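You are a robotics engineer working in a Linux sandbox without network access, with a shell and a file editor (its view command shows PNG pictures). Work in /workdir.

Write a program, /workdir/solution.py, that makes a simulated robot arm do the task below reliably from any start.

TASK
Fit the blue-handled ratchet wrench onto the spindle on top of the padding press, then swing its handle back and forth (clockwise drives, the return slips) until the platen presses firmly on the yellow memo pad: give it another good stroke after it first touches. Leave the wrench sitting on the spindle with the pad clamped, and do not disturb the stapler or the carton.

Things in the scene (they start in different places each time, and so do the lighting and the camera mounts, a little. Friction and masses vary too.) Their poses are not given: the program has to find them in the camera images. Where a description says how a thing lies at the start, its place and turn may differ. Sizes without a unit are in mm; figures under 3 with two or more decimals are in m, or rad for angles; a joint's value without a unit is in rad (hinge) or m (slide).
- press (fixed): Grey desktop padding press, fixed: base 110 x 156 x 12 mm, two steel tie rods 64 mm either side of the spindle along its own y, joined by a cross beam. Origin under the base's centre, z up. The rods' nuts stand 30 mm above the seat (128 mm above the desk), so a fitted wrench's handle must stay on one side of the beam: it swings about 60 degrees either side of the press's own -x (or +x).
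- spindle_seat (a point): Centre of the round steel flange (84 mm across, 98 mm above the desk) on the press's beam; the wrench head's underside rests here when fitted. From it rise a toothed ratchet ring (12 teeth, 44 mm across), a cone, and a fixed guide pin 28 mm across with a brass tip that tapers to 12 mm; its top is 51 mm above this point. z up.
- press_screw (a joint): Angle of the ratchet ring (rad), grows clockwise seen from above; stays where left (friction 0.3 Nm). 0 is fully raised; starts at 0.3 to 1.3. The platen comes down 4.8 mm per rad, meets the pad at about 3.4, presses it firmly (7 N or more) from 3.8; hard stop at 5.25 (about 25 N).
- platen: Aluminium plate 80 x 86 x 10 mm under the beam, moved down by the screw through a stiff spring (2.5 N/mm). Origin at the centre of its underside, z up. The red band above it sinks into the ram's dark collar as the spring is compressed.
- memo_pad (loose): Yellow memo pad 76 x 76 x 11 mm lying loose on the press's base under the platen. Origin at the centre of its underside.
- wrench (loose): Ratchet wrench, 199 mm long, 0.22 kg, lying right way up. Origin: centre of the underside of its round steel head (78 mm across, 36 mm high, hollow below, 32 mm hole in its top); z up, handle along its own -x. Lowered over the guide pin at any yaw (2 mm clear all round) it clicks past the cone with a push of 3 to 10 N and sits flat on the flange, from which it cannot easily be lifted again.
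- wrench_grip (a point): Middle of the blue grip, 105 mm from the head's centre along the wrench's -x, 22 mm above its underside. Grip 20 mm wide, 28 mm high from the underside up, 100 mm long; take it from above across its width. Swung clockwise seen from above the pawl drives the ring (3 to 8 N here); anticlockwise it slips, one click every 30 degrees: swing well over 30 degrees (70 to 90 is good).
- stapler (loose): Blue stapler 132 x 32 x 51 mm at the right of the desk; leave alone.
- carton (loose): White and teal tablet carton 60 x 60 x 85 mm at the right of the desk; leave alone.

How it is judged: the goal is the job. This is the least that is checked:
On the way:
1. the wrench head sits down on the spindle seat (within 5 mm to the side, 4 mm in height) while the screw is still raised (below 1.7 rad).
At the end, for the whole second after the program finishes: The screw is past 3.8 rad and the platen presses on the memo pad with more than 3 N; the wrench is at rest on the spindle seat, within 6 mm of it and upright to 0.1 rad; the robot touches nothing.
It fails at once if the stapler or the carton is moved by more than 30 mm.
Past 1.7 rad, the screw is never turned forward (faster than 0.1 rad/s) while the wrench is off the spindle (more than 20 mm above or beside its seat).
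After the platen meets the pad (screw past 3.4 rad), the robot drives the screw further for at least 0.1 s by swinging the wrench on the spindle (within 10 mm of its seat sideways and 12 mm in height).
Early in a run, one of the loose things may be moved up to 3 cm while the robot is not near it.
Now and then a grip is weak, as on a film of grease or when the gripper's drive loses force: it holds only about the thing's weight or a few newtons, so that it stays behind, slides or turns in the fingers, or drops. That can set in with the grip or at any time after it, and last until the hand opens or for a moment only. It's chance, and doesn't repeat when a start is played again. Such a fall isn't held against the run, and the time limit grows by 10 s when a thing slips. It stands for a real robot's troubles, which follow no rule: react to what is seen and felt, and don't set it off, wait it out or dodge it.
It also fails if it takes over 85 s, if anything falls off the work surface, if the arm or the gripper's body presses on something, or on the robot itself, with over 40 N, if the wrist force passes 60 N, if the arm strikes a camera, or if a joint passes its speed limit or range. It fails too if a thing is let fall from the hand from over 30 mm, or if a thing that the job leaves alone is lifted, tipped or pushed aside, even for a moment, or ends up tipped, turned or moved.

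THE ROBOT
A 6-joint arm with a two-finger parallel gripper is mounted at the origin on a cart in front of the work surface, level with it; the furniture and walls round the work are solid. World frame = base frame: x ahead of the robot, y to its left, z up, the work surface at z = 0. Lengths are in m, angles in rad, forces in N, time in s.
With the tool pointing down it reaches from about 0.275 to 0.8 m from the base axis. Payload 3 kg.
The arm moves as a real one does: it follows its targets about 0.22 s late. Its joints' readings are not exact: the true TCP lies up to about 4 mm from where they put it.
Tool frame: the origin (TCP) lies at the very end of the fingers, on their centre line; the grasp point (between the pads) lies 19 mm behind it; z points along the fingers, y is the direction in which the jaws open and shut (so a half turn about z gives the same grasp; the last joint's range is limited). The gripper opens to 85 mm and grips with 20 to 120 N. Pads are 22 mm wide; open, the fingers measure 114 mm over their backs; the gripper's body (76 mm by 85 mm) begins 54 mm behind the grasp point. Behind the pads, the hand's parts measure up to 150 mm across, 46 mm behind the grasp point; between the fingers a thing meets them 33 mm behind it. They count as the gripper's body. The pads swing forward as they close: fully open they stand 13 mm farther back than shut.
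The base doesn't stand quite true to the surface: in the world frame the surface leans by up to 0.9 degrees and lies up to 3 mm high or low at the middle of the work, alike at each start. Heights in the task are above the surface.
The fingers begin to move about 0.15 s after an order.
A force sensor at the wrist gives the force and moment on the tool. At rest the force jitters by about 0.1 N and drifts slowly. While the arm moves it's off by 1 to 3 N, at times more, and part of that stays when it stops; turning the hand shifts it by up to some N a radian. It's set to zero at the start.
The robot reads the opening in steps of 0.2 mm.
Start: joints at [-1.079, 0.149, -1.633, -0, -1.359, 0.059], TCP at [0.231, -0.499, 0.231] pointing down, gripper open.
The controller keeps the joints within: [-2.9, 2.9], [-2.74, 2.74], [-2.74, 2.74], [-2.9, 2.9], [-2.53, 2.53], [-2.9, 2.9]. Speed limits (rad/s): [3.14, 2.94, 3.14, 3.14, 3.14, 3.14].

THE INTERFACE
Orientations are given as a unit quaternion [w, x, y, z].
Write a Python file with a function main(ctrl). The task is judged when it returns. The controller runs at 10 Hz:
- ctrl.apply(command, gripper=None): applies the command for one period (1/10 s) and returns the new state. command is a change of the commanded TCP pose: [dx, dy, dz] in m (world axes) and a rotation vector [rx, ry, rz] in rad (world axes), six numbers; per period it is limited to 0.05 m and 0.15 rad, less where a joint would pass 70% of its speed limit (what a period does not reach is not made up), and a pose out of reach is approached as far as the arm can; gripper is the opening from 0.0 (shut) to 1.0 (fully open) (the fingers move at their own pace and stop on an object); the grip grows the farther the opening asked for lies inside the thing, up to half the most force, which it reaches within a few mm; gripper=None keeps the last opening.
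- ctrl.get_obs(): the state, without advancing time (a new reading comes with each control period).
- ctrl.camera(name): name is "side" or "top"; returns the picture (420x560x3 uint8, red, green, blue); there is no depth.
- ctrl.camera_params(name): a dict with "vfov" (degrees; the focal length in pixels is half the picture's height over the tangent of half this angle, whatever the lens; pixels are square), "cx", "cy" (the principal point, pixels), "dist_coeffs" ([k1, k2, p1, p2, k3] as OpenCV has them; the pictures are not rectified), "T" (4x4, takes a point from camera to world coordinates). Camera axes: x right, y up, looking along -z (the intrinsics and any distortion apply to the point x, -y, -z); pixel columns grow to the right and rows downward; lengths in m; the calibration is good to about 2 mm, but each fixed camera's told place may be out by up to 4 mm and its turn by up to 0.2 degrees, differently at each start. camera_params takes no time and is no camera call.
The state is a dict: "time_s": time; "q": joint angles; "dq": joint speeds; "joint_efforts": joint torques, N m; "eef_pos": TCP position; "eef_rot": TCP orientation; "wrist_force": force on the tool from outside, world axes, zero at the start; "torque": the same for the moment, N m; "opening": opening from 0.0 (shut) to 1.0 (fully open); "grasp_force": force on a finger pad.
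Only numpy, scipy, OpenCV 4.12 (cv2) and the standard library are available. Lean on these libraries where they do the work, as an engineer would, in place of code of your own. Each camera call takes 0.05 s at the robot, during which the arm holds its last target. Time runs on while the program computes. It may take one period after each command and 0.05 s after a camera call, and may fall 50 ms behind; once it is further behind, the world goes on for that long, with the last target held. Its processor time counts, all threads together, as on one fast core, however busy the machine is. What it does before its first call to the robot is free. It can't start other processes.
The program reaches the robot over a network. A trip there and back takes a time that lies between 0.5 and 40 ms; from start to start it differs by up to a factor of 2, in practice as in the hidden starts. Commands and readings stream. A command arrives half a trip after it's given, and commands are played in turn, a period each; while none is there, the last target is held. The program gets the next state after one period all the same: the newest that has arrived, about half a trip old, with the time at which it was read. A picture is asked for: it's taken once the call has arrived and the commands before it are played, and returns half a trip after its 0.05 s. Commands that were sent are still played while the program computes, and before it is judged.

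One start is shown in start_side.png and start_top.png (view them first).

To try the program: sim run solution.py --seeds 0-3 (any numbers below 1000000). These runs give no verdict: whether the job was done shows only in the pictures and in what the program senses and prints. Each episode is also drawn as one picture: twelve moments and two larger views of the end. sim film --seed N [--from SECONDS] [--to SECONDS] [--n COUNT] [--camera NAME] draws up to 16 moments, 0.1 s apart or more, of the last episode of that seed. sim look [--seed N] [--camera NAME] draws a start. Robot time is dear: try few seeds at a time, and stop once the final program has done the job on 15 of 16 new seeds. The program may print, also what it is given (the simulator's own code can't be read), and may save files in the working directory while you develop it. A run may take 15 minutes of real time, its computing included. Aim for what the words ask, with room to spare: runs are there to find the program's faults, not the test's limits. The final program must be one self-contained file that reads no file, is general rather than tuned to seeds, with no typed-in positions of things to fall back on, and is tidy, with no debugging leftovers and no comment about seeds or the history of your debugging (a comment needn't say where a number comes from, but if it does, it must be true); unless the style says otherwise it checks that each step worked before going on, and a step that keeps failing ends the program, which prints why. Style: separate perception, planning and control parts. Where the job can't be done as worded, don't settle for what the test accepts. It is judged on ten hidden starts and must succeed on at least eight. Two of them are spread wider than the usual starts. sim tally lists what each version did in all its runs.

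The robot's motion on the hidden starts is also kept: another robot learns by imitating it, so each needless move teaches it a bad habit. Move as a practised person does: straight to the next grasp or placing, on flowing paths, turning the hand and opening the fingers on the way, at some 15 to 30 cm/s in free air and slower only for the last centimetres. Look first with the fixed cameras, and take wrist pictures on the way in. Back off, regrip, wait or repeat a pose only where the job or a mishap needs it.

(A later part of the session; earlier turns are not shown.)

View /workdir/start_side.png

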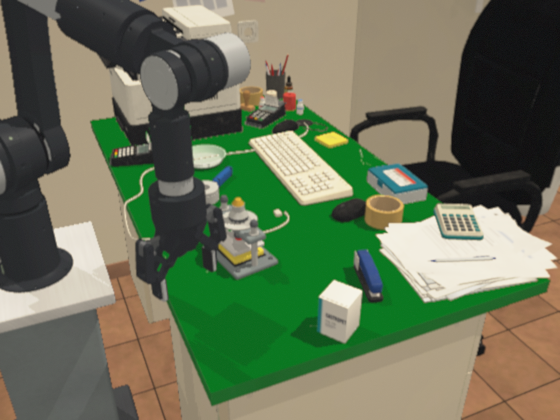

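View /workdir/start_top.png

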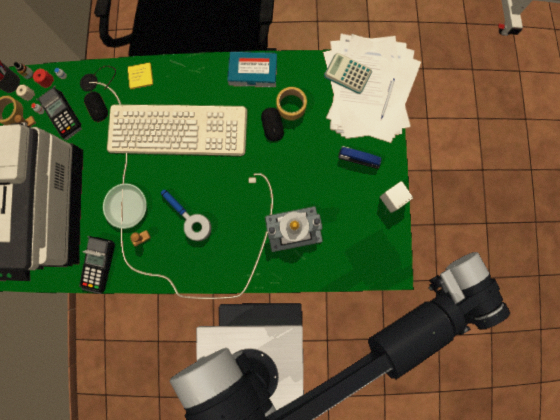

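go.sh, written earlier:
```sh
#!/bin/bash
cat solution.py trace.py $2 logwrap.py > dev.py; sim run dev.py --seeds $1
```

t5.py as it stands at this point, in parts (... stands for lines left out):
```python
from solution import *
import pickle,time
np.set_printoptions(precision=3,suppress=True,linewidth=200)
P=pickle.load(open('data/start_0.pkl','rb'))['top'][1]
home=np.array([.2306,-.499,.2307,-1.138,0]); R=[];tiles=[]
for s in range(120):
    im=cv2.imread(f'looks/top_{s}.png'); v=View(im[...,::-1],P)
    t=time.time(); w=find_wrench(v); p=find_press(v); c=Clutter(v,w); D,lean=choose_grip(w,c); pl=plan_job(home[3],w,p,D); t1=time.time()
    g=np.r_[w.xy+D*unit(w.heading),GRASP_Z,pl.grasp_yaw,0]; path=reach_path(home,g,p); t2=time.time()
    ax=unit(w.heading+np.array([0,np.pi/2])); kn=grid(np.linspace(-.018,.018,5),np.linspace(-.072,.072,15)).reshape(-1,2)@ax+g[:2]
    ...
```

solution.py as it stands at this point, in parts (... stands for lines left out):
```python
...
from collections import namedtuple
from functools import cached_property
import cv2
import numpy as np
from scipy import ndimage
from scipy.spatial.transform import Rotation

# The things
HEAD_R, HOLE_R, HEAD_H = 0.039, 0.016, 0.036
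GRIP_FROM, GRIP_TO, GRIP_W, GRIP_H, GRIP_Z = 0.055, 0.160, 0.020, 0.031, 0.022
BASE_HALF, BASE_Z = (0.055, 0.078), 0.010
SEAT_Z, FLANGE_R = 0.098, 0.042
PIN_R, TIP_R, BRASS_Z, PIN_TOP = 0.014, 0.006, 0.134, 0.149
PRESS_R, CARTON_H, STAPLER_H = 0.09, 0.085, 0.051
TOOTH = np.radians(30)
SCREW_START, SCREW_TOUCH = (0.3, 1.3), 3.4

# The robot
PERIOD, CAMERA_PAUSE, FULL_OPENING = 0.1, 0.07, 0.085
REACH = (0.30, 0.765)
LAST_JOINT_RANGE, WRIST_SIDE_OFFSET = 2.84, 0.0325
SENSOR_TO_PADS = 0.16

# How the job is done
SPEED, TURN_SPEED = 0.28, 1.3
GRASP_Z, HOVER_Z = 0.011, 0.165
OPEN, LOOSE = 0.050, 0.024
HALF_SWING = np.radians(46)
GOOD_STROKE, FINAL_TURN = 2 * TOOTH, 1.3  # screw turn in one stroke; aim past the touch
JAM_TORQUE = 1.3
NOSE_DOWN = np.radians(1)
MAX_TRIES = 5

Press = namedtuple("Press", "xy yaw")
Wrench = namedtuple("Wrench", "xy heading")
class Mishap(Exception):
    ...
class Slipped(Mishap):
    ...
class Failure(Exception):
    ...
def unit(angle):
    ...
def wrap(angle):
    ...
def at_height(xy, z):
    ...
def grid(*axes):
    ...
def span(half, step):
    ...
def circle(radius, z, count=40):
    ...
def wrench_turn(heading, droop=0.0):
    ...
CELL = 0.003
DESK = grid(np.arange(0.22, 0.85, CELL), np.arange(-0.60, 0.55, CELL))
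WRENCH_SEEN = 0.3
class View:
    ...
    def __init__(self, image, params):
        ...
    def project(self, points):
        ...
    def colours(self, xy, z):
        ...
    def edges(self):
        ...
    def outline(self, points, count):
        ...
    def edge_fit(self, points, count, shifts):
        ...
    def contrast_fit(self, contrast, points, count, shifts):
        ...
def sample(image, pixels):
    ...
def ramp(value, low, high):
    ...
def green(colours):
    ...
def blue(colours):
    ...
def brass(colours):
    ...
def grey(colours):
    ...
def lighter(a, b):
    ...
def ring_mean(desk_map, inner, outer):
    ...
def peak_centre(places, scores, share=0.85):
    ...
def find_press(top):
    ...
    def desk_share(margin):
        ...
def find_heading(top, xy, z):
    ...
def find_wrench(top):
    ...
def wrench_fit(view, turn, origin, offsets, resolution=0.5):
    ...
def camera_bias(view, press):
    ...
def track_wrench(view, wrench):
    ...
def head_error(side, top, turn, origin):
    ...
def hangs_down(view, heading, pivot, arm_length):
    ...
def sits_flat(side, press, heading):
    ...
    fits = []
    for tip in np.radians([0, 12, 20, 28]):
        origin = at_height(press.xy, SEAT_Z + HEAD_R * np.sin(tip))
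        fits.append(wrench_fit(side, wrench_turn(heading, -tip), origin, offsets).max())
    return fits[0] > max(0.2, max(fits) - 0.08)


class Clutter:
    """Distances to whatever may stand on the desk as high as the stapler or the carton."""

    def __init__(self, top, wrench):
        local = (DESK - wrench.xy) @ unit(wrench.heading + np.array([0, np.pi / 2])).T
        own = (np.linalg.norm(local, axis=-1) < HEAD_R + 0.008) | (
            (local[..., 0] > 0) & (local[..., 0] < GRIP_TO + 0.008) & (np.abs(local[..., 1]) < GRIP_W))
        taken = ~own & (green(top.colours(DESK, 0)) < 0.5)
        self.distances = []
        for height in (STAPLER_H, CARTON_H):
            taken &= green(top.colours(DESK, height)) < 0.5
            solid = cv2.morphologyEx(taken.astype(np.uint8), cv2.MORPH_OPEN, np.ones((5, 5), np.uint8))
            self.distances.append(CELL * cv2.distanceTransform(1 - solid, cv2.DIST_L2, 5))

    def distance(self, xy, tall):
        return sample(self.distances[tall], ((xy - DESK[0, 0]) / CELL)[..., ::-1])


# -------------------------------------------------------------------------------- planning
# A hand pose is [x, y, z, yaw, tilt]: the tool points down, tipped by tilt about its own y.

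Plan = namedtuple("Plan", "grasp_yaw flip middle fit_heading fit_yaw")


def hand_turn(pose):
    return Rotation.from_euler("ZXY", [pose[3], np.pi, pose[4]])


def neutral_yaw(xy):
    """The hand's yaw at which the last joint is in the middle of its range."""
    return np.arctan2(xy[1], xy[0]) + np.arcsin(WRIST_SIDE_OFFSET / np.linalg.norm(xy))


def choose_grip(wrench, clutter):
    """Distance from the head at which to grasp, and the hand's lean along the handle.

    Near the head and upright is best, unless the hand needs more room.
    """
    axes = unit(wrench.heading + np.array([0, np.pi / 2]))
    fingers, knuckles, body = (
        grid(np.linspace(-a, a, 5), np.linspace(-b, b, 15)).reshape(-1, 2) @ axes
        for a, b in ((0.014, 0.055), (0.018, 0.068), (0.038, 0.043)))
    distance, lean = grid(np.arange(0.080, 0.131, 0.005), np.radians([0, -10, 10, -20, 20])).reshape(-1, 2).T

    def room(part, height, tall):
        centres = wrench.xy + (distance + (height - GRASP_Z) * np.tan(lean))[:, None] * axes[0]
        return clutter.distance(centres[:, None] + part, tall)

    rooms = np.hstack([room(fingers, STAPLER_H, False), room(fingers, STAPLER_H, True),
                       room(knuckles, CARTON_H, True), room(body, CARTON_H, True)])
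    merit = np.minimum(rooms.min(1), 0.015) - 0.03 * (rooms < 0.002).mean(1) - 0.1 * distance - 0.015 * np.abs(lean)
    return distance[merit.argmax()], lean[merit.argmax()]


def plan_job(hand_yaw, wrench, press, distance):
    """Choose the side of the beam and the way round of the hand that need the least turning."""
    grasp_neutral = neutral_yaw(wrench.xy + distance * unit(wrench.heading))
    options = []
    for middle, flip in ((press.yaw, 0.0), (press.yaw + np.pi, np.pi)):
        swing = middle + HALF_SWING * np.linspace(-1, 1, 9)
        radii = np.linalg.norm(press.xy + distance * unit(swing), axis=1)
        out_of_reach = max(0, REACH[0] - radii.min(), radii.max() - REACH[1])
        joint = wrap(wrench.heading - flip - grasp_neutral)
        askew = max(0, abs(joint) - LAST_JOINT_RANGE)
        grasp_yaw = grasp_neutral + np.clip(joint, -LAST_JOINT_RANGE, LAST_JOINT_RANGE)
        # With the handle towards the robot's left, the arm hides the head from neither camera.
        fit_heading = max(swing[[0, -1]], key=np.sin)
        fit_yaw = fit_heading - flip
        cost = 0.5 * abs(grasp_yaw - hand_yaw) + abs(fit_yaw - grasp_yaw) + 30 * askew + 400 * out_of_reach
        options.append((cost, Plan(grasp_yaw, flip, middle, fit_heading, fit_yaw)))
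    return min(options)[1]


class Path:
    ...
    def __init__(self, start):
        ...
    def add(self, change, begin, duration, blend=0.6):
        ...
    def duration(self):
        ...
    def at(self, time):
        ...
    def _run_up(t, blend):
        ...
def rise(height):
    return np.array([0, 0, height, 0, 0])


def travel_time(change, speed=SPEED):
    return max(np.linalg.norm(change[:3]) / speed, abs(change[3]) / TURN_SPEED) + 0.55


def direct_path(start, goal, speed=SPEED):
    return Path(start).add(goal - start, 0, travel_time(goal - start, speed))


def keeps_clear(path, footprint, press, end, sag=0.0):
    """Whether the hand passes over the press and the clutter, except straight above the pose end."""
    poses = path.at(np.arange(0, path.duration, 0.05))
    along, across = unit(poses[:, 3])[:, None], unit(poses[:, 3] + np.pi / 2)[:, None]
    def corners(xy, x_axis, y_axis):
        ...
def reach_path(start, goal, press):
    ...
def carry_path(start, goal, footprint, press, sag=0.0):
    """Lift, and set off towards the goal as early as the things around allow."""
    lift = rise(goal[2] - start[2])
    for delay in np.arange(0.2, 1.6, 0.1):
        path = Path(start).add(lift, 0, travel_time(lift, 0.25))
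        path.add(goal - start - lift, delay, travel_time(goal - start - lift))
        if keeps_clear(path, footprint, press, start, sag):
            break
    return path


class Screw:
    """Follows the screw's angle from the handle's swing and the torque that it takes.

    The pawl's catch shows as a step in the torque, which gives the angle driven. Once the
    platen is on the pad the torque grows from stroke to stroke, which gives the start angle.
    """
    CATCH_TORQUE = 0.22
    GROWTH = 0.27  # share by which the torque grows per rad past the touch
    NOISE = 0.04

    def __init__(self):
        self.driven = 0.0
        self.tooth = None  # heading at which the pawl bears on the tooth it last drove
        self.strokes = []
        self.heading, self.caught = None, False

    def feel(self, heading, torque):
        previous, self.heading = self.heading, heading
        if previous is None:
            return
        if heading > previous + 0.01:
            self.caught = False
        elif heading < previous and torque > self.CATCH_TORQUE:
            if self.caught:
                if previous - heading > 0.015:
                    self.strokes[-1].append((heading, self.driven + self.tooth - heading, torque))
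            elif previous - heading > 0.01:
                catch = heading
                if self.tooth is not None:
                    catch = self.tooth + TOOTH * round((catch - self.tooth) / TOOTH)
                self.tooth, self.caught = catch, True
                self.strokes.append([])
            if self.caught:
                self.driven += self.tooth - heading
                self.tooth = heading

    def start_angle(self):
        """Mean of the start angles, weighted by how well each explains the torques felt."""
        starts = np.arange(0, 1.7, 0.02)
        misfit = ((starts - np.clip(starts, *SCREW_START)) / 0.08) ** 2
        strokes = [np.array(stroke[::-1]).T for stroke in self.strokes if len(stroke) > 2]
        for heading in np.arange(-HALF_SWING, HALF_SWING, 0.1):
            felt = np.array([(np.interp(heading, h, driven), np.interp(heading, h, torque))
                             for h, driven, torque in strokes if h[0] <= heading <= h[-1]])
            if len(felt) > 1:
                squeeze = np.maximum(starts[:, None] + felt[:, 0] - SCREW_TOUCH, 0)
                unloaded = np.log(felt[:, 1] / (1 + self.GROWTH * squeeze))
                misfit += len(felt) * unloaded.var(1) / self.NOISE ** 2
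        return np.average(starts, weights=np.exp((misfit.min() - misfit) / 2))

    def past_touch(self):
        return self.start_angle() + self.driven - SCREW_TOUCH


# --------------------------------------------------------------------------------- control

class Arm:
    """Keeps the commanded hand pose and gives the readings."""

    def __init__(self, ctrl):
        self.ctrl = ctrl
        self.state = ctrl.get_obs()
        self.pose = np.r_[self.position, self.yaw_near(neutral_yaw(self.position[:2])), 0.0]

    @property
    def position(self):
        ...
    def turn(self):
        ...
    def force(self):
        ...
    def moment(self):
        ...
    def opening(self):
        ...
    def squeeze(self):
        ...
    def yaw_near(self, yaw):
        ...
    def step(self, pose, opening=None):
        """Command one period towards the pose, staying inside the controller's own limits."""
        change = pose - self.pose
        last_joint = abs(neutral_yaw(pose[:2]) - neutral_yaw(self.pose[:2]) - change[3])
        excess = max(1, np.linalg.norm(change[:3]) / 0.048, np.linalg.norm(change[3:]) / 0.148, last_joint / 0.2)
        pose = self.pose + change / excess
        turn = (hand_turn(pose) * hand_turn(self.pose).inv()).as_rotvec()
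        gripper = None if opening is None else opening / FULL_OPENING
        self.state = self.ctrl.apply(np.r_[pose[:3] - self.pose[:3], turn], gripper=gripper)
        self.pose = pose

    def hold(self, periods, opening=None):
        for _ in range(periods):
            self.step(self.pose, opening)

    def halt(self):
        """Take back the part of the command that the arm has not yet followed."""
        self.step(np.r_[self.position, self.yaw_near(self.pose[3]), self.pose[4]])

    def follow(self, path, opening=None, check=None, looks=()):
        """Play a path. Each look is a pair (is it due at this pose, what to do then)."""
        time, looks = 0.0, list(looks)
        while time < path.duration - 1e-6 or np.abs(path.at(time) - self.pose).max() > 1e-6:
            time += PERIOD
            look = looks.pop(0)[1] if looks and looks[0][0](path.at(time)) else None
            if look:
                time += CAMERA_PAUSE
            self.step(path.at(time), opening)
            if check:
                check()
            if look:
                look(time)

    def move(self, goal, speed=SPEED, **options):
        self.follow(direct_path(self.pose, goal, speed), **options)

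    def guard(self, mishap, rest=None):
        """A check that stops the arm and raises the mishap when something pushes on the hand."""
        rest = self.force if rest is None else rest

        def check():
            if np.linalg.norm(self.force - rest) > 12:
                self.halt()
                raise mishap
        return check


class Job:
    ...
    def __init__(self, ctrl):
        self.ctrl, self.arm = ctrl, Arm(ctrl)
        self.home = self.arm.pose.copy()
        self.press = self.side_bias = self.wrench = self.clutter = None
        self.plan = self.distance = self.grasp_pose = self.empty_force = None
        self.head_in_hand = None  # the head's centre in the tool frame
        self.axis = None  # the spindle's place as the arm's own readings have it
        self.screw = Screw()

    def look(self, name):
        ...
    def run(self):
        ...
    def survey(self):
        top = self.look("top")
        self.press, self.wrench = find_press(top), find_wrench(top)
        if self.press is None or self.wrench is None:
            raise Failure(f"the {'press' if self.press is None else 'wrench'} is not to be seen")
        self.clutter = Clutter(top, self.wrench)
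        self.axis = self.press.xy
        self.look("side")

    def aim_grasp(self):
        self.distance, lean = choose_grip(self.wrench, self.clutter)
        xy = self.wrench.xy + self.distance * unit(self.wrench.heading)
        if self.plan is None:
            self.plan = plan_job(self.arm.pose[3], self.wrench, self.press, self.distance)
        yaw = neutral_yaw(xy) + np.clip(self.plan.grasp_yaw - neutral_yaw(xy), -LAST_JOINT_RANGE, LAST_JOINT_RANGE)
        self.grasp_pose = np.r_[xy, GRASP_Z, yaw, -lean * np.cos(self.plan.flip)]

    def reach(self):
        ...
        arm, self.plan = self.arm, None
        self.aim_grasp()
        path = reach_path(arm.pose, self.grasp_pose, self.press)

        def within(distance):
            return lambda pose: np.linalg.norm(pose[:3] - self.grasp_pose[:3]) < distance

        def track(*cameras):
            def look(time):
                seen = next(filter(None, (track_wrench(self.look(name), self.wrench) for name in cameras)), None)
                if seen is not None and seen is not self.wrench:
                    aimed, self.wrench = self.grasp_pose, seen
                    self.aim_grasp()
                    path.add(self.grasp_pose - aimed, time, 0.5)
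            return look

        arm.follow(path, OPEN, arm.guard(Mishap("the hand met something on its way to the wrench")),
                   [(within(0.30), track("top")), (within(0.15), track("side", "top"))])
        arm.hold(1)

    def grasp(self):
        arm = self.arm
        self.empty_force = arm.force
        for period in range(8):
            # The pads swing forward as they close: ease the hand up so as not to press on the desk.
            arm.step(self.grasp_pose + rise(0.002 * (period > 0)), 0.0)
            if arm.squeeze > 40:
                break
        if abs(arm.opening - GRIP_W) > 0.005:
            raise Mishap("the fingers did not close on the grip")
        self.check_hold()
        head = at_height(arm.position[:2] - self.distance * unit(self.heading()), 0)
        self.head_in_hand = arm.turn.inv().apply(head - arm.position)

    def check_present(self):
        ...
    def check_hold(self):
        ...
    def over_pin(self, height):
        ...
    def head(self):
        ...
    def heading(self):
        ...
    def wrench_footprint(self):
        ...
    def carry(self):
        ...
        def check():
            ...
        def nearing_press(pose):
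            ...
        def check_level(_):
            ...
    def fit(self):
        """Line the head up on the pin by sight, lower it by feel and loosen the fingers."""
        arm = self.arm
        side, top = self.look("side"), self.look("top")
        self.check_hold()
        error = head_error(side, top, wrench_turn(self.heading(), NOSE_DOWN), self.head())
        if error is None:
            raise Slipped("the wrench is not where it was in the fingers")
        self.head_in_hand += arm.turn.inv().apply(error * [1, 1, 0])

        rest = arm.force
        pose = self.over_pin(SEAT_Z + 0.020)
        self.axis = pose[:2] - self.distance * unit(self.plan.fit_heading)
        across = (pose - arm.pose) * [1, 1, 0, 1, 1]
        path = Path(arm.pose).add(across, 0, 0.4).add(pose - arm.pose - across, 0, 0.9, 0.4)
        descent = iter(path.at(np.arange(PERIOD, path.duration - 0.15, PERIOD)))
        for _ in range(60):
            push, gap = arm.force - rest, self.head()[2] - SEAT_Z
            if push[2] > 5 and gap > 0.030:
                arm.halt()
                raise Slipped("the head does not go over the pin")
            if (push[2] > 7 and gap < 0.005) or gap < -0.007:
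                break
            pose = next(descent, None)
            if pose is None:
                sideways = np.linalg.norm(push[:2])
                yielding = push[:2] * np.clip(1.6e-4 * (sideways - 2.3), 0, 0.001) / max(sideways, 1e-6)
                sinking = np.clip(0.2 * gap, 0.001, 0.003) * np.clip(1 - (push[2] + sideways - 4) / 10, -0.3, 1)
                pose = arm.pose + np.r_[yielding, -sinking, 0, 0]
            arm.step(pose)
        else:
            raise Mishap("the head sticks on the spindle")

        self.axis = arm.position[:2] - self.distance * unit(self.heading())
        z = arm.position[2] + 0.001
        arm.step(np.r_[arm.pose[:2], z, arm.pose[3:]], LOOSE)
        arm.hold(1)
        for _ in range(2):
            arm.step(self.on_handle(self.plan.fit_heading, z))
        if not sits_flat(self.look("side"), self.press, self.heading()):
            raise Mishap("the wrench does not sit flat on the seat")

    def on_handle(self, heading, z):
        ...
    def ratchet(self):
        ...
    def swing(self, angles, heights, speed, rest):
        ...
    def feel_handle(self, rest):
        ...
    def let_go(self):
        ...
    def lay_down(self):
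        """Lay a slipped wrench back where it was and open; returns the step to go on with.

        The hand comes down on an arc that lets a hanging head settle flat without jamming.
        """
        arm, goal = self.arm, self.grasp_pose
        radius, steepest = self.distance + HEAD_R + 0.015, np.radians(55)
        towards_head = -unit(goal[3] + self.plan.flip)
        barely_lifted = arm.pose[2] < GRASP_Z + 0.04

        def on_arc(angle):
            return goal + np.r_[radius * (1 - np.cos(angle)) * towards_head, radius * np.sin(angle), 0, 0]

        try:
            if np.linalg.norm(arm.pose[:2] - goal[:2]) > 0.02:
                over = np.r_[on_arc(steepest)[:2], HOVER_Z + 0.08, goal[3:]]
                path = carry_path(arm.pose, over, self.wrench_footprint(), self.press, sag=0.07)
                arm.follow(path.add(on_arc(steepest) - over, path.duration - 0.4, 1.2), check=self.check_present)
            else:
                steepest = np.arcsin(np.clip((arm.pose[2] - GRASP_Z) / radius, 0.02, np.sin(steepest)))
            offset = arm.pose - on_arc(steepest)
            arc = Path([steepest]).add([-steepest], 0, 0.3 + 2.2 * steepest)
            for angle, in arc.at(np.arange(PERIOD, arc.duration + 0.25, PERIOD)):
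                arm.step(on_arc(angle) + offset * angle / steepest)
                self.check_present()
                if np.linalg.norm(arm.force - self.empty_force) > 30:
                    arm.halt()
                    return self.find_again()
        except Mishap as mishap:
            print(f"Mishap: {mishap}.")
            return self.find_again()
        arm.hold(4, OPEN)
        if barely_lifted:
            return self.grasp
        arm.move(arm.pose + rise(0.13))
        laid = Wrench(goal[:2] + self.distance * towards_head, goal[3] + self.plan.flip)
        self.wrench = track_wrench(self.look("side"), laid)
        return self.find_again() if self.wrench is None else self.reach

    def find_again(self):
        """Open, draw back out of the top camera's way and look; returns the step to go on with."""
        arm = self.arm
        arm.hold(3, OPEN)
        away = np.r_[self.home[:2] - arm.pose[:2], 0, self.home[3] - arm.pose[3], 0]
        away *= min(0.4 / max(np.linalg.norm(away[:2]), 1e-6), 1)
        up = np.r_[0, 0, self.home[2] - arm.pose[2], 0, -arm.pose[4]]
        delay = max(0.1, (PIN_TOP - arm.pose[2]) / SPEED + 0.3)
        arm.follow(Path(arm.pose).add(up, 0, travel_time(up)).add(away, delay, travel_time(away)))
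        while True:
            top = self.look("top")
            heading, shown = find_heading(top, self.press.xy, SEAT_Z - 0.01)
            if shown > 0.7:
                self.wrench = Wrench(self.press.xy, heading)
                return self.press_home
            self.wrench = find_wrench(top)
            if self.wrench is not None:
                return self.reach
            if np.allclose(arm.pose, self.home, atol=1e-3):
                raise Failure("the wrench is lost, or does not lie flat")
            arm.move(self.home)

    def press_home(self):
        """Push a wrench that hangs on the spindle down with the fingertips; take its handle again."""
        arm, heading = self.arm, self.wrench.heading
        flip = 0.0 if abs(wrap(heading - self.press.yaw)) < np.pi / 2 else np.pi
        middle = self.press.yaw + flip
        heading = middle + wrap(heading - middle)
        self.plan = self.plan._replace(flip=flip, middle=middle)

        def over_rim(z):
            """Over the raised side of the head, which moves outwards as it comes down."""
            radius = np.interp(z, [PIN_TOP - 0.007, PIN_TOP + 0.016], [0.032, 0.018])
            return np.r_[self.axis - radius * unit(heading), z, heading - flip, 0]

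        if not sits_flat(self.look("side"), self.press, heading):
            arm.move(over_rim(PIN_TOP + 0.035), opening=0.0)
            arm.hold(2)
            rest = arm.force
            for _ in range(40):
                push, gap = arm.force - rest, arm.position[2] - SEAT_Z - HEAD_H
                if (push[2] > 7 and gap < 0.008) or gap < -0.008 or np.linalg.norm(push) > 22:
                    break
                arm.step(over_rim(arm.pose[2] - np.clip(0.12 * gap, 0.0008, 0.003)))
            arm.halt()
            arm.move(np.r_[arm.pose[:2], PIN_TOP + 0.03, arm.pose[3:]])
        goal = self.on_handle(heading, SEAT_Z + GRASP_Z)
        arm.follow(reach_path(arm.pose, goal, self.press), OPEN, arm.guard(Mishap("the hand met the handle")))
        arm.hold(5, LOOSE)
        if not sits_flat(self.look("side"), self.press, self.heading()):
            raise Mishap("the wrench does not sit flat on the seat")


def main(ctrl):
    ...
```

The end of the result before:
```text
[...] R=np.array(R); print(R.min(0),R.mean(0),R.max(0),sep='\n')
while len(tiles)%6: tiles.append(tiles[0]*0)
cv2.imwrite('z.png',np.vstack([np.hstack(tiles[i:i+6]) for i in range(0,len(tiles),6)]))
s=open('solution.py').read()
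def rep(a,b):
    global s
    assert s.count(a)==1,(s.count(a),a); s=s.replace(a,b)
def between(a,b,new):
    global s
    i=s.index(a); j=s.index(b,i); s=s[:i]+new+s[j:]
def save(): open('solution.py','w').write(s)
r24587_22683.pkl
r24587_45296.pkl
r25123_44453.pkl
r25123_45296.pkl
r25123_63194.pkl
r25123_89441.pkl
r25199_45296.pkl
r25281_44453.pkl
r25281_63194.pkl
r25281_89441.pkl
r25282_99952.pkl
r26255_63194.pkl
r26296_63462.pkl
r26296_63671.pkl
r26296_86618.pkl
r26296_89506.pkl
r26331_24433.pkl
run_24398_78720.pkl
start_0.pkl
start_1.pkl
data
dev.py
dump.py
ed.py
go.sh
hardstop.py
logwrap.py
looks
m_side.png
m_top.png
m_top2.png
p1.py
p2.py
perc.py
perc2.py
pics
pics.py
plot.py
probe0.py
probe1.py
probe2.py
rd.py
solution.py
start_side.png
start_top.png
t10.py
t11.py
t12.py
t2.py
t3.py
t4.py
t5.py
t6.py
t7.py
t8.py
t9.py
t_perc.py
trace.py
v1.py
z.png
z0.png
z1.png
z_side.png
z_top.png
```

```bash
cd /workdir && cat rd.py; python - <<'E'
import pickle,glob,numpy as np,rd
np.set_printoptions(precision=3,suppress=True,linewidth=200)
for f in sorted(glob.glob('data/r26*')):
    fh=open(f,'rb'); 
    print(f)
    while True:
        try: r=pickle.load(fh)
        except EOFError: break
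        if r[0]=='pic' and r[2]<60: print('  ',r[1],r[2],'%.2f'%r[4]['time_s'],r[4]['eef_pos'])
        if r[0]=='truth': print(r)
E
```

```text
import pickle,glob,os
def load(n):
    if not os.path.exists(n): n=glob.glob(f'/workdir/data/*{n}*')[0]
    f=open(n,'rb'); d=dict(steps=[],pics=[],call=[],screw=[],truth=[])
    while True:
        try: a=pickle.load(f)
        except Exception: break
        if isinstance(a,dict): return a
        if a[0]=='params': d['params']=a[1]
        elif a[0]=='step': d['steps'].append(a[1:])
        elif a[0]=='pic': d['pics'].append(a[1:])
        else: d[a[0]].append(a[1:])
    return d
data/r26255_63194.pkl
   top 0 0.07 [ 0.231 -0.499  0.231]
   side 0 0.22 [ 0.231 -0.499  0.231]
   top 10 1.30 [ 0.364 -0.417  0.206]
   side 16 1.98 [ 0.524 -0.315  0.166]
   side 48 5.27 [ 0.583 -0.057  0.181]
('truth', np.float64(1.0684360438469964))
data/r26296_63462.pkl
   top 0 0.07 [ 0.231 -0.499  0.231]
   side 0 0.22 [ 0.231 -0.499  0.231]
   top 17 2.01 [ 0.466 -0.235  0.203]
   side 25 2.90 [ 0.622 -0.008  0.169]
   side 54 5.89 [0.626 0.    0.178]
('truth', np.float64(1.065418889300906))
data/r26296_63671.pkl
   top 0 0.07 [ 0.231 -0.499  0.231]
   side 0 0.22 [ 0.231 -0.499  0.231]
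   top 21 2.39 [ 0.386 -0.058  0.197]
   side 27 3.08 [0.45  0.121 0.174]
   side 54 5.85 [0.478 0.145 0.16 ]
('truth', np.float64(0.7516413853209807))
data/r26296_86618.pkl
   top 0 0.07 [ 0.231 -0.499  0.231]
   side 0 0.22 [ 0.231 -0.499  0.231]
   top 12 1.50 [ 0.331 -0.311  0.196]
   side 18 2.18 [ 0.42  -0.145  0.165]
   side 46 5.07 [ 0.472 -0.009  0.172]
   side 58 6.35 [0.541 0.235 0.18 ]
   top 58 6.43 [0.541 0.236 0.18 ]
('truth', np.float64(1.3515830083803135))
data/r26296_89506.pkl
   top 0 0.07 [ 0.231 -0.499  0.231]
   side 0 0.19 [ 0.231 -0.499  0.231]
   top 11 1.38 [ 0.357 -0.377  0.201]
   side 17 2.05 [ 0.479 -0.253  0.169]
   side 41 4.53 [ 0.556 -0.183  0.103]
   side 58 6.31 [0.466 0.109 0.18 ]
   top 58 6.38 [0.466 0.11  0.18 ]
('truth', np.float64(0.14744879474846861))
data/r26331_24433.pkl
   top 0 0.07 [ 0.231 -0.499  0.231]
   side 0 0.18 [ 0.231 -0.499  0.231]
   top 10 1.27 [ 0.378 -0.437  0.203]
   side 16 1.94 [ 0.549 -0.363  0.163]
   side 49 5.33 [ 0.653 -0.091  0.184]
('truth', np.float64(1.0383799804507854))
```

```bash
cd /workdir && python - <<'E'
import glob,numpy as np,rd
np.set_printoptions(precision=1,suppress=True,linewidth=220)
for f in sorted(glob.glob('data/r26*')+glob.glob('data/r2528*')):
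    d=rd.load(f); S=d['steps']
    i=next(i for i,(c,g,o) in enumerate(S) if g==0)
    print(f,i,S[i][2]['eef_pos'][:2]*1e3)
    print('  z ',np.array([S[k][2]['eef_pos'][2]*1e3 for k in range(i-6,i+10)]))
    print('  Fz',np.array([S[k][2]['wrist_force'][2] for k in range(i-6,i+10)]))
    print('  op',np.array([S[k][2]['opening']*85 for k in range(i-6,i+10)]))
E
python - <<'E'
import cv2,numpy as np
T=[cv2.resize(cv2.imread(f'/workdir/looks/top_{s}.png'),None,fx=1.5,fy=1.5,interpolation=cv2.INTER_CUBIC) for s in (9,49,107,70)]
cv2.imwrite('/workdir/z.png',np.vstack([np.hstack(T[:2]),np.hstack(T[2:])]))
E
```

View /workdir/z.png

```text
data/r25281_44453.pkl 39 [566.9 161.2]
  z  [67.4 50.4 34.8 23.3 16.8 14.  12.9 12.4 12.3 12.6 12.5 12.4 12.3 13.8 19.3 23.1]
  Fz [ 0.1 -0.3 -0.1 -0.2 -0.9 -0.3 -0.4 -0.1 -0.1 11.5 15.1  4.4 -1.3 -2.4 -1.  -0.7]
  op [50.1 50.1 50.1 50.1 50.1 50.1 50.1 47.6 33.  18.7 18.5 18.5 19.6 19.6 19.6 19.6]
data/r25281_63194.pkl 27 [ 589.  -273.9]
  z  [76.9 58.5 41.1 27.9 19.5 15.1 13.3 12.6 12.5 12.7 12.7 12.8 12.7 13.3 20.  35.7]
  Fz [ 0.   1.   0.4 -0.9 -0.6 -0.2  0.3  0.   0.2 14.5 16.2 16.1 16.2 -3.4 -3.9 -5.6]
  op [50.1 50.1 50.1 50.1 50.1 50.1 50.1 47.6 33.  18.7 18.5 18.5 18.5 18.5 18.5 18.5]
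data/r25281_89441.pkl 30 [ 597.4 -152.5]
  z  [66.3 48.8 33.3 22.4 16.5 13.9 12.9 12.4 12.3 12.3 12.5 12.5 12.5 12.5 13.1 19.7]
  Fz [ 0.1  0.7 -0.4 -0.2 -0.4  0.1  0.1  0.1  0.3 13.4 16.5 16.5 16.4 16.3 -2.6 -3.2]
  op [50.1 50.1 50.1 50.1 50.1 50.1 50.1 48.5 34.4 19.6 18.5 18.5 18.5 18.5 18.5 18.5]
data/r25282_99952.pkl 40 [570.7 202.2]
  z  [71.9 54.9 38.2 25.5 17.9 14.4 13.1 12.5 12.4 12.6 12.6 12.6 12.6 13.4 20.7 36.5]
  Fz [-0.4  0.2  0.8 -0.9  0.1  0.3  0.4  0.1  0.3 14.6 14.8 14.8 14.9 -2.6 -3.6 -4.6]
  op [50.1 50.1 50.1 50.1 50.1 50.1 50.1 47.6 33.  18.7 18.5 18.5 18.5 18.5 18.5 18.5]
data/r26255_63194.pkl 27 [ 589.4 -273.7]
  z  [77.1 58.9 41.4 28.  19.5 15.2 13.3 12.6 12.5 12.7 12.7 12.8 12.8 13.4 20.  35.7]
  Fz [ 0.3  1.1 -0.  -0.  -0.5 -0.6  0.3  0.   0.2 14.3 16.1 15.9 15.9 -3.6 -4.1 -5.7]
  op [50.1 50.1 50.1 50.1 50.1 50.1 50.1 47.6 33.  18.7 18.5 18.5 18.5 18.5 18.5 18.5]
data/r26296_63462.pkl 36 [650.2  20.5]
  z  [70.8 52.9 36.8 24.8 17.7 14.3 13.9 13.9 15.  15.1 15.3 15.3 15.3 15.3 15.5 19.6]
  Fz [ 0.2  0.2 -0.7 -0.7 -0.4 -0.4 14.2 16.6 44.7 23.2 24.6 24.6 24.6 24.   2.6 -4.4]
  op [50.1 50.1 50.1 50.1 50.1 50.1 50.1 49.4 35.8 21.  19.2 19.2 19.2 19.2 18.9 18.9]
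data/r26296_63671.pkl 39 [474.7 191.7]
  z  [64.  47.8 34.  23.2 16.8 14.  12.9 12.4 12.3 12.5 12.5 12.5 12.5 14.  21.8 37.5]
  Fz [-0.4  0.3 -0.3 -1.1  0.1 -0.2  0.2 -0.2  0.2 17.1 21.4 21.4 20.3 -3.4 -3.9 -3.5]
  op [50.1 50.1 50.1 50.1 50.1 50.1 50.1 47.6 33.  18.7 18.7 18.7 18.7 18.7 18.7 18.7]
data/r26296_86618.pkl 29 [452.1 -78.8]
  z  [76.2 58.7 43.3 30.8 21.4 16.  13.6 12.7 12.5 12.6 12.7 12.7 12.7 12.8 14.1 21.4]
  Fz [ 0.1 -1.  -0.2 -0.1  0.8 -0.2 -0.1 -0.   0.  13.4 18.7 18.8 18.7 18.5 -3.7 -3.7]
  op [50.1 50.1 50.1 50.1 50.1 50.1 50.1 48.5 34.4 19.4 18.5 18.5 18.5 18.5 18.5 18.5]
data/r26296_89506.pkl 29 [ 560.7 -188.9]
  z  [67.3 52.4 36.9 24.4 17.3 14.3 13.1 12.5 12.4 12.6 12.6 12.6 12.6 13.6 20.9 36.6]
  Fz [-1.   0.  -1.1 -0.5 -0.3 -0.4 -0.2 -0.1  0.  15.4 17.4 17.5 17.5 -3.3 -3.8 -4.4]
  op [50.1 50.1 50.1 50.1 50.1 50.1 50.1 47.6 33.  18.7 18.5 18.5 18.5 18.5 18.5 18.5]
data/r26331_24433.pkl 27 [ 609.4 -334.3]
  z  [69.2 51.8 35.8 24.3 17.5 14.3 13.  12.5 12.4 12.6 12.6 12.6 12.6 12.8 19.2 35.3]
  Fz [ 1.6 -1.2 -1.9 -0.6 -0.3 -0.3  0.   0.1  0.2  9.7  9.8  9.9  9.9 -3.  -3.7 -4.2]
  op [50.1 50.1 50.1 50.1 50.1 50.1 50.1 47.6 33.  18.7 18.5 18.5 18.5 18.5 18.5 18.5]
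```

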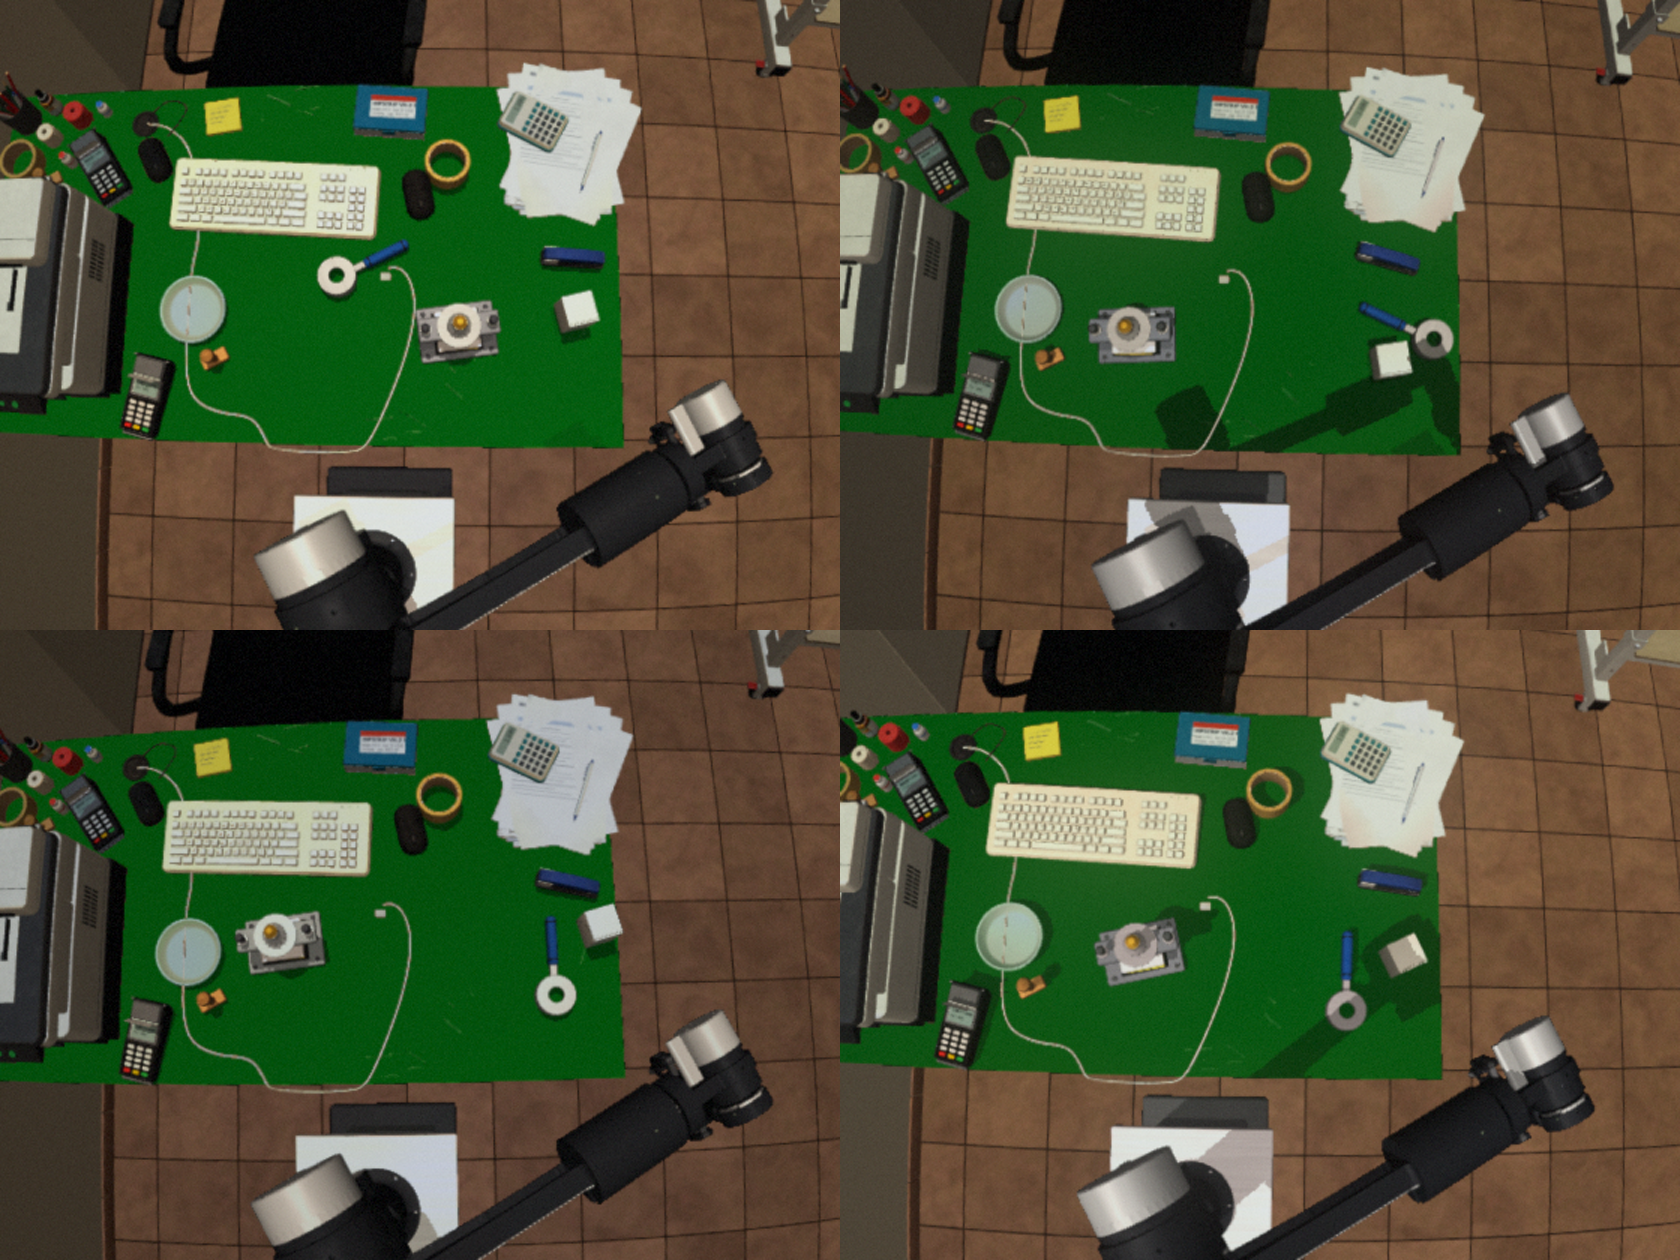

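```bash
cd /workdir && cp solution.py v2.py && cat > e1.py <<'E'
exec(open('ed.py').read())
rep("OPEN, LOOSE = 0.050, 0.024","OPEN, NARROW, LOOSE = 0.050, 0.038, 0.025")
rep("PRESS_R, CARTON_H, STAPLER_H = 0.09, 0.085, 0.051","PRESS_R, CARTON_H, STAPLER_H, FLAT_H = 0.09, 0.085, 0.051, 0.015")
between("class Clutter:","# -------------------------------------------------------------------------------- planning",'''class Clutter:
    """Distances to whatever may stand on the desk, for each of three heights."""

    def __init__(self, top, wrench, press):
        def at_least(width, mask):
            square = np.ones((2 * round(width / CELL / 2) + 1,) * 2, np.uint8)
            return cv2.morphologyEx(mask.astype(np.uint8), cv2.MORPH_OPEN, square) > 0

        local = (DESK - wrench.xy) @ unit(wrench.heading + np.array([0, np.pi / 2])).T
        own = (np.linalg.norm(local, axis=-1) < HEAD_R + 0.008) | (
            (local[..., 0] > 0) & (local[..., 0] < GRIP_TO + 0.008) & (np.abs(local[..., 1]) < GRIP_W))
        off_press = np.linalg.norm(DESK - press.xy, axis=-1) > PRESS_R
        taken = ~own & (green(top.colours(DESK, 0)) < 0.5)
        self.distances = {}
        for height in (FLAT_H, STAPLER_H, CARTON_H):
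            taken &= green(top.colours(DESK, height)) < 0.5
            free = ~at_least(0.012, taken)
            self.distances[height] = CELL * cv2.distanceTransform(free.astype(np.uint8), cv2.DIST_L2, 5)
            # Wide things other than the press, such as a keyboard or papers, count as flat.
            taken &= ~(at_least(0.11, taken) & off_press)

    def distance(self, xy, height):
        return sample(self.distances[height], ((xy - DESK[0, 0]) / CELL)[..., ::-1])


''')
between("def choose_grip(","def plan_job(",'''def choose_grip(wrench, clutter):
    """Distance from the head at which to grasp, the hand's lean along the handle, and its opening.

    Near the head, upright and well open is best, unless the hand needs more room.
    """
    axes = unit(wrench.heading + np.array([0, np.pi / 2]))
    options = grid(np.arange(0.080, 0.131, 0.005), np.radians([0, -10, 10, -20, 20]), [OPEN, NARROW]).reshape(-1, 3)
    distance, lean, opening = options.T
    outline = grid(np.linspace(-1, 1, 5), np.linspace(-1, 1, 15)).reshape(-1, 2)

    def room(half_length, half_width, height, clutter_height):
        size = np.stack(np.broadcast_arrays(half_length, half_width, distance)[:2], -1)
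        centres = wrench.xy + (distance + (height - GRASP_Z) * np.tan(lean))[:, None] * axes[0]
        return clutter.distance(centres[:, None] + (outline * size[:, None]) @ axes, clutter_height)

    rooms = np.hstack([room(0.012, opening / 2 + 0.014, FLAT_H, FLAT_H),  # fingertips
                       room(0.014, opening / 2 + 0.030, STAPLER_H, STAPLER_H),  # fingers
                       room(0.018, opening / 4 + 0.056, CARTON_H, CARTON_H),  # knuckles
                       room(0.038, 0.043, CARTON_H, CARTON_H)])  # body
    merit = (np.minimum(rooms.min(1), 0.013) - 0.05 * (rooms < 0.002).mean(1)
             - 0.1 * distance - 0.015 * np.abs(lean) + 0.2 * opening)
    return options[merit.argmax()]


''')
between("    def feel(self, heading, torque):","    def start_angle(self):",'''    def feel(self, heading, torque):
        previous, self.heading = self.heading, heading
        if previous is None:
            return
        loaded = heading < previous - (0 if self.caught else 0.01) and torque > self.CATCH_TORQUE
        if heading > previous + 0.01:
            self.caught = False
        elif loaded and self.was_loaded and not self.caught:  # a single loaded reading is only a bump
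            teeth = 0 if self.tooth is None else round((previous - self.tooth) / TOOTH)
            self.tooth = previous if self.tooth is None else self.tooth + teeth * TOOTH
            self.caught = True
            self.strokes.append([])
        if loaded and self.caught:
            self.driven += self.tooth - heading
            self.tooth = heading
            if previous - heading > 0.015:
                self.strokes[-1].append((heading, self.driven, torque))
        self.was_loaded = loaded

''')
rep("self.heading, self.caught = None, False","self.heading, self.was_loaded, self.caught = None, False, False")
rep("""self.yaw_near(neutral_yaw(self.position[:2])), 0.0]
""","""self.yaw_near(neutral_yaw(self.position[:2])), 0.0]
        self.fingers = FULL_OPENING  # the commanded opening
""")
rep('''"""Keeps the commanded hand pose and gives the readings."""''','''"""Keeps the commanded hand pose and opening, and gives the readings."""''')
rep("""        gripper = None if opening is None else opening / FULL_OPENING
        self.state = self.ctrl.apply(np.r_[pose[:3] - self.pose[:3], turn], gripper=gripper)
""","""        if opening is not None:
            self.fingers = opening
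        self.state = self.ctrl.apply(np.r_[pose[:3] - self.pose[:3], turn], gripper=self.fingers / FULL_OPENING)
""")
between("    def follow(self, path","    def guard(self",'''    def follow(self, path, check=None, looks=()):
        """Play a path. Each look is a pair: is it due at this pose, and what to do then.

        A look may return a new path, which takes over from the pose reached.
        """
        time, looks = 0.0, list(looks)
        while time < path.duration - 1e-6 or np.abs(path.at(time) - self.pose).max() > 1e-6:
            time += PERIOD
            look = looks.pop(0)[1] if looks and looks[0][0](path.at(time)) else None
            if look:
                time += CAMERA_PAUSE
            self.step(path.at(time))
            if check:
                check()
            if look and (new_path := look(time)):
                path, time = new_path, 0.0

    def move(self, goal):
        self.follow(direct_path(self.pose, goal))

''')
rep("""def direct_path(start, goal, speed=SPEED):
    return Path(start).add(goal - start, 0, travel_time(goal - start, speed))
""",'''def direct_path(start, goal):
    return Path(start).add(goal - start, 0, travel_time(goal - start))


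def sidestep_path(start, goal):
    """From just above the goal's old place: across first, then down."""
    down = rise(goal[2] - start[2])
    return Path(start).add(goal - start - down, 0, 0.6).add(down, 0.3, travel_time(down, 0.2))
''')
rep("Clutter(top, self.wrench)","Clutter(top, self.wrench, self.press)")
rep("self.plan = self.distance = self.grasp_pose = self.empty_force = None","self.plan = self.distance = self.grasp_pose = self.opening = self.empty_force = None")
rep("""        self.distance, lean = choose_grip(self.wrench, self.clutter)
""","""        self.distance, lean, self.opening = choose_grip(self.wrench, self.clutter)
        self.arm.fingers = self.opening
""")
between("        def track(*cameras):","    def grasp(self):",'''        def track(*cameras, late=False):
            def look(time):
                seen = next(filter(None, (track_wrench(self.look(name), self.wrench) for name in cameras)), None)
                if seen is None or seen is self.wrench:
                    return None
                aimed, self.wrench = self.grasp_pose, seen
                self.aim_grasp()
                path.add(self.grasp_pose - aimed, time, 0.5)
                return sidestep_path(arm.pose, self.grasp_pose) if late else None
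            return look

        guard = arm.guard(Mishap("the hand met something on its way to the wrench"))
        try:
            arm.follow(path, guard, [(within(0.30), track("top")), (within(0.16), track("side", "top")),
                                     (within(0.07), track("side", late=True))])
            arm.hold(1)
            guard()
        except Mishap:
            if arm.position[2] > GRASP_Z + 0.010:
                raise
            print("A fingertip rests on something flat: grasping a little higher.")
            self.grasp_pose[2] = arm.position[2] + 0.004
            arm.step(self.grasp_pose)
            arm.hold(2)

''')
rep("""            # The pads swing forward as they close: ease the hand up so as not to press on the desk.
            arm.step(self.grasp_pose + rise(0.002 * (period > 0)), 0.0)""","""            # The pads swing forward as they close: ease the hand up to make room for that.
            arm.step(self.grasp_pose + rise(0.003 * (period > 0)), 0.0)""")
rep("""        self.head_in_hand += arm.turn.inv().apply(error * [1, 1, 0])
""","""        self.head_in_hand += arm.turn.inv().apply(error * [1, 1, 0])
        self.distance -= error[:2] @ unit(self.heading())
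""")
rep("arm.hold(4, OPEN)","arm.hold(4, self.opening)")
rep("arm.hold(3, OPEN)","arm.hold(3, self.opening)")
rep("arm.move(over_rim(PIN_TOP + 0.035), opening=0.0)","arm.fingers = 0.0\n            arm.move(over_rim(PIN_TOP + 0.035))")
rep("""        arm.follow(reach_path(arm.pose, goal, self.press), OPEN, arm.guard""","""        arm.fingers = OPEN
        arm.follow(reach_path(arm.pose, goal, self.press), arm.guard""")
save()
E
python e1.py && cat > t5.py <<'E'
from solution import *
import pickle,time
np.set_printoptions(precision=3,suppress=True,linewidth=200)
P=pickle.load(open('data/start_0.pkl','rb'))['top'][1]
home=np.array([.2306,-.499,.2307,-1.138,0]); R=[];tiles=[]
for s in range(120):
    im=cv2.imread(f'looks/top_{s}.png'); v=View(im[...,::-1],P)
    t=time.time(); w=find_wrench(v); p=find_press(v); c=Clutter(v,w,p); t0=time.time(); D,lean,op=choose_grip(w,c); t1=time.time(); pl=plan_job(home[3],w,p,D)
    g=np.r_[w.xy+D*unit(w.heading),GRASP_Z,pl.grasp_yaw,0]; path=reach_path(home,g,p); t2=time.time()
    ax=unit(w.heading+np.array([0,np.pi/2]))
    box=lambda a,b,h: np.array([[-a,-b],[a,-b],[a,b],[-a,b]])@ax+g[:2]+ax[0]*(h-GRASP_Z)*np.tan(lean)
    R.append([D,lean,op,pl.flip,path.duration,t0-t,t1-t0,t2-t1])
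    if D>.081 or lean or op<OPEN or s in(9,70,107):
        print(s,np.array(R[-1])); K=3; big=cv2.resize(im,None,fx=K,fy=K,interpolation=cv2.INTER_CUBIC)
        for (a,b,h),col in zip(((.012,op/2+.014,.015),(.018,op/4+.056,.085)),((255,255,0),(0,0,255))):
            cv2.polylines(big,[np.round((v.project(at_height(box(a,b,h),h))+.5)*K).astype(np.int32)],True,col)
        for h,col in((STAPLER_H,(0,255,255)),(CARTON_H,(255,0,255))):
            for u in v.project(at_height(DESK[(c.distances[h]>0)&(c.distances[h]<.004)],h)): cv2.circle(big,tuple(np.round((u+.5)*K).astype(int)),0,col,-1)
        a=(v.project(g[:3])*K).astype(int); t=big[a[1]-150:a[1]+150,a[0]-150:a[0]+150].copy(); cv2.putText(t,str(s),(2,14),0,.5,(255,255,255)); tiles.append(t)
R=np.array(R); print(R.min(0),R.mean(0),R.max(0),sep='\n')
while len(tiles)%5: tiles.append(tiles[0]*0)
cv2.imwrite('z.png',np.vstack([np.hstack(tiles[i:i+5]) for i in range(0,len(tiles),5)]))
E
python t5.py; cat t12.py
```

View /workdir/z.png

```text
9 [0.125 0.    0.05  0.    3.584 0.06  0.001 0.003]
10 [0.09  0.349 0.05  0.    2.816 0.064 0.002 0.002]
49 [0.12  0.175 0.05  0.    2.942 0.055 0.002 0.002]
63 [ 0.08  -0.349  0.038  3.142  3.975  0.061  0.001  0.002]
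70 [ 0.08  -0.175  0.05   0.     2.453  0.063  0.002  0.002]
79 [0.115 0.    0.05  3.142 3.327 0.057 0.002 0.003]
107 [ 0.08  -0.175  0.05   0.     2.35   0.063  0.002  0.002]
[ 0.08  -0.349  0.038  0.     2.291  0.052  0.001  0.001]
[ 0.081 -0.001  0.05   1.518  3.296  0.059  0.002  0.002]
[0.125 0.349 0.05  3.142 4.176 0.073 0.002 0.003]
from solution import *
from rd import load
import glob,sys
D=[]
for name in sorted(sum([glob.glob(f'data/{a}*') for a in sys.argv[1:]],[])):
    d=load(name)
    if d['truth']: D.append((name,d['screw'][0][0],d['truth'][0][0]))
import solution as S
for g in (.22,.27,.32,.38):
  for pre in (3.4,3.25):
    Screw.GROWTH=g; S.SCREW_TOUCH=pre; e=[]
    for n,st,t in D:
        s=Screw(); s.strokes=st[:3]; e.append(s.start_angle()-t)
    print(g,pre,np.round(e,2))
```

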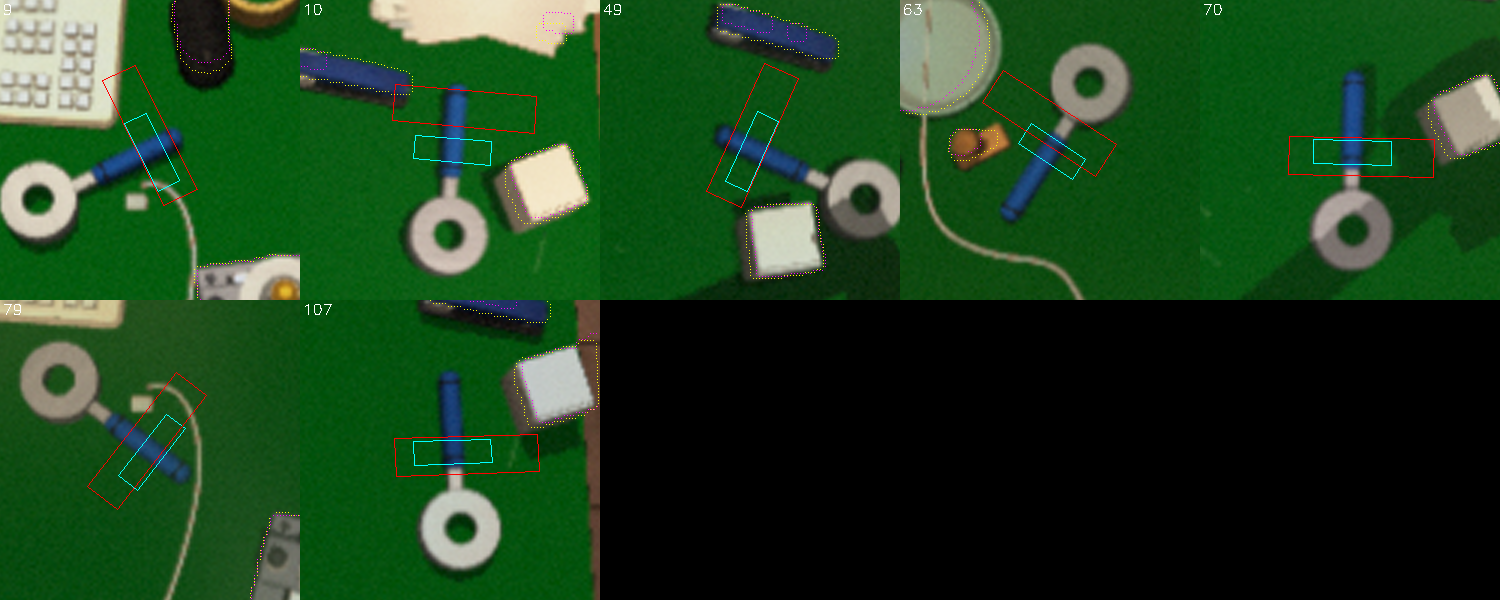

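```bash
cd /workdir && cat > e1.py <<'E'
exec(open('ed.py').read())
rep("for height in (FLAT_H, STAPLER_H, CARTON_H):","for height, width in ((FLAT_H, 0.018), (STAPLER_H, 0.012), (CARTON_H, 0.018)):")
rep("at_least(0.012, taken)","at_least(width, taken)")
rep("- 0.1 * distance - 0.015","- 0.15 * distance - 0.015")
save()
E
python e1.py; python t5.py; ./go.sh 7
```

```text
9 [0.08  0.    0.038 0.    3.646 0.057 0.001 0.003]
10 [0.09  0.349 0.05  0.    2.816 0.057 0.001 0.002]
49 [0.12  0.175 0.05  0.    2.942 0.053 0.002 0.002]
63 [ 0.08  -0.349  0.05   3.142  3.975  0.07   0.002  0.002]
70 [ 0.08  -0.175  0.05   0.     2.453  0.071  0.002  0.002]
107 [ 0.08  -0.175  0.05   0.     2.35   0.059  0.001  0.001]
[ 0.08  -0.349  0.038  0.     2.291  0.052  0.001  0.001]
[ 0.08  -0.001  0.05   1.518  3.297  0.062  0.001  0.002]
[0.12  0.349 0.05  3.142 4.176 0.083 0.002 0.004]
seed 7: ran (25.32 s, 0.12 s of it while the program computed)
  peaks (forces smoothed over 0.04 s; joint_speed as a share of its limit): {'wrist_N': 18.36, 'joint_speed': 0.36}
  printed:
    log /workdir/data/r26617_63671.pkl
    [0 0.1s] find_press Press(xy=array([ 0.4406, -0.1319]), yaw=np.float64(-0.13997733581136051))
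    [0 0.1s] find_wrench (Wrench(xy=array([0.4239, 0.1296]), heading=np.float64(0.890434785975977)), [0.85])
    [0 0.2s] plan_job (array([ 0.8904,  0.    , -0.14  ,  0.6629,  0.6629]), np.float64(0.08))
    [21 2.4s] track_wrench ('top', array([0., 0.]), [0.49])
    [27 3.1s] track_wrench ('side', array([0., 0.]), [0.52])
    [31 3.5s] track_wrench ('side', array([-0.0144, -0.0093]), [0.64])
    [58 6.3s] hangs_down (False, [0.6])
    [69 7.7s] head_error (array([ 0.0014, -0.0004,  0.0002]), [0.63, 0.56])
    [95 10.3s] sits_flat (np.True_, [0.53, 0.27, 0.19, 0.36])
    [95 10.3s] seat gap -0.0038 off [-0.0023 -0.0008] grasp [ 0.4598  0.1825  0.011   0.8904 -0.    ]
    [221 22.9s] start 0.67 driven 3.95
    [221 22.9s]    0.86 [0.5  0.49 0.49 0.47 0.49 0.48 0.46 0.45 0.49 0.48]
    [221 22.9s]    1.91 [0.55 0.53 0.54 0.52 0.51 0.47 0.47 0.48 0.48 0.46 0.47 0.45]
    [221 22.9s]    2.95 [0.53 0.53 0.52 0.52 0.5  0.5  0.49 0.51 0.51 0.49 0.52 0.5 ]
    [221 22.9s]    3.93 [0.58 0.59 0.58 0.6  0.61 0.58 0.59 0.6  0.58 0.6  0.63]
    [231 24.0s] sits_flat (np.True_, [0.46, 0.27, 0.12, 0.09])
    [231 24.0s] Done: the screw is about 1.2 rad past the platen's first touch.
seed 7 drawn, picture: /workdir/pics/film_22_7.png
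1 run
```

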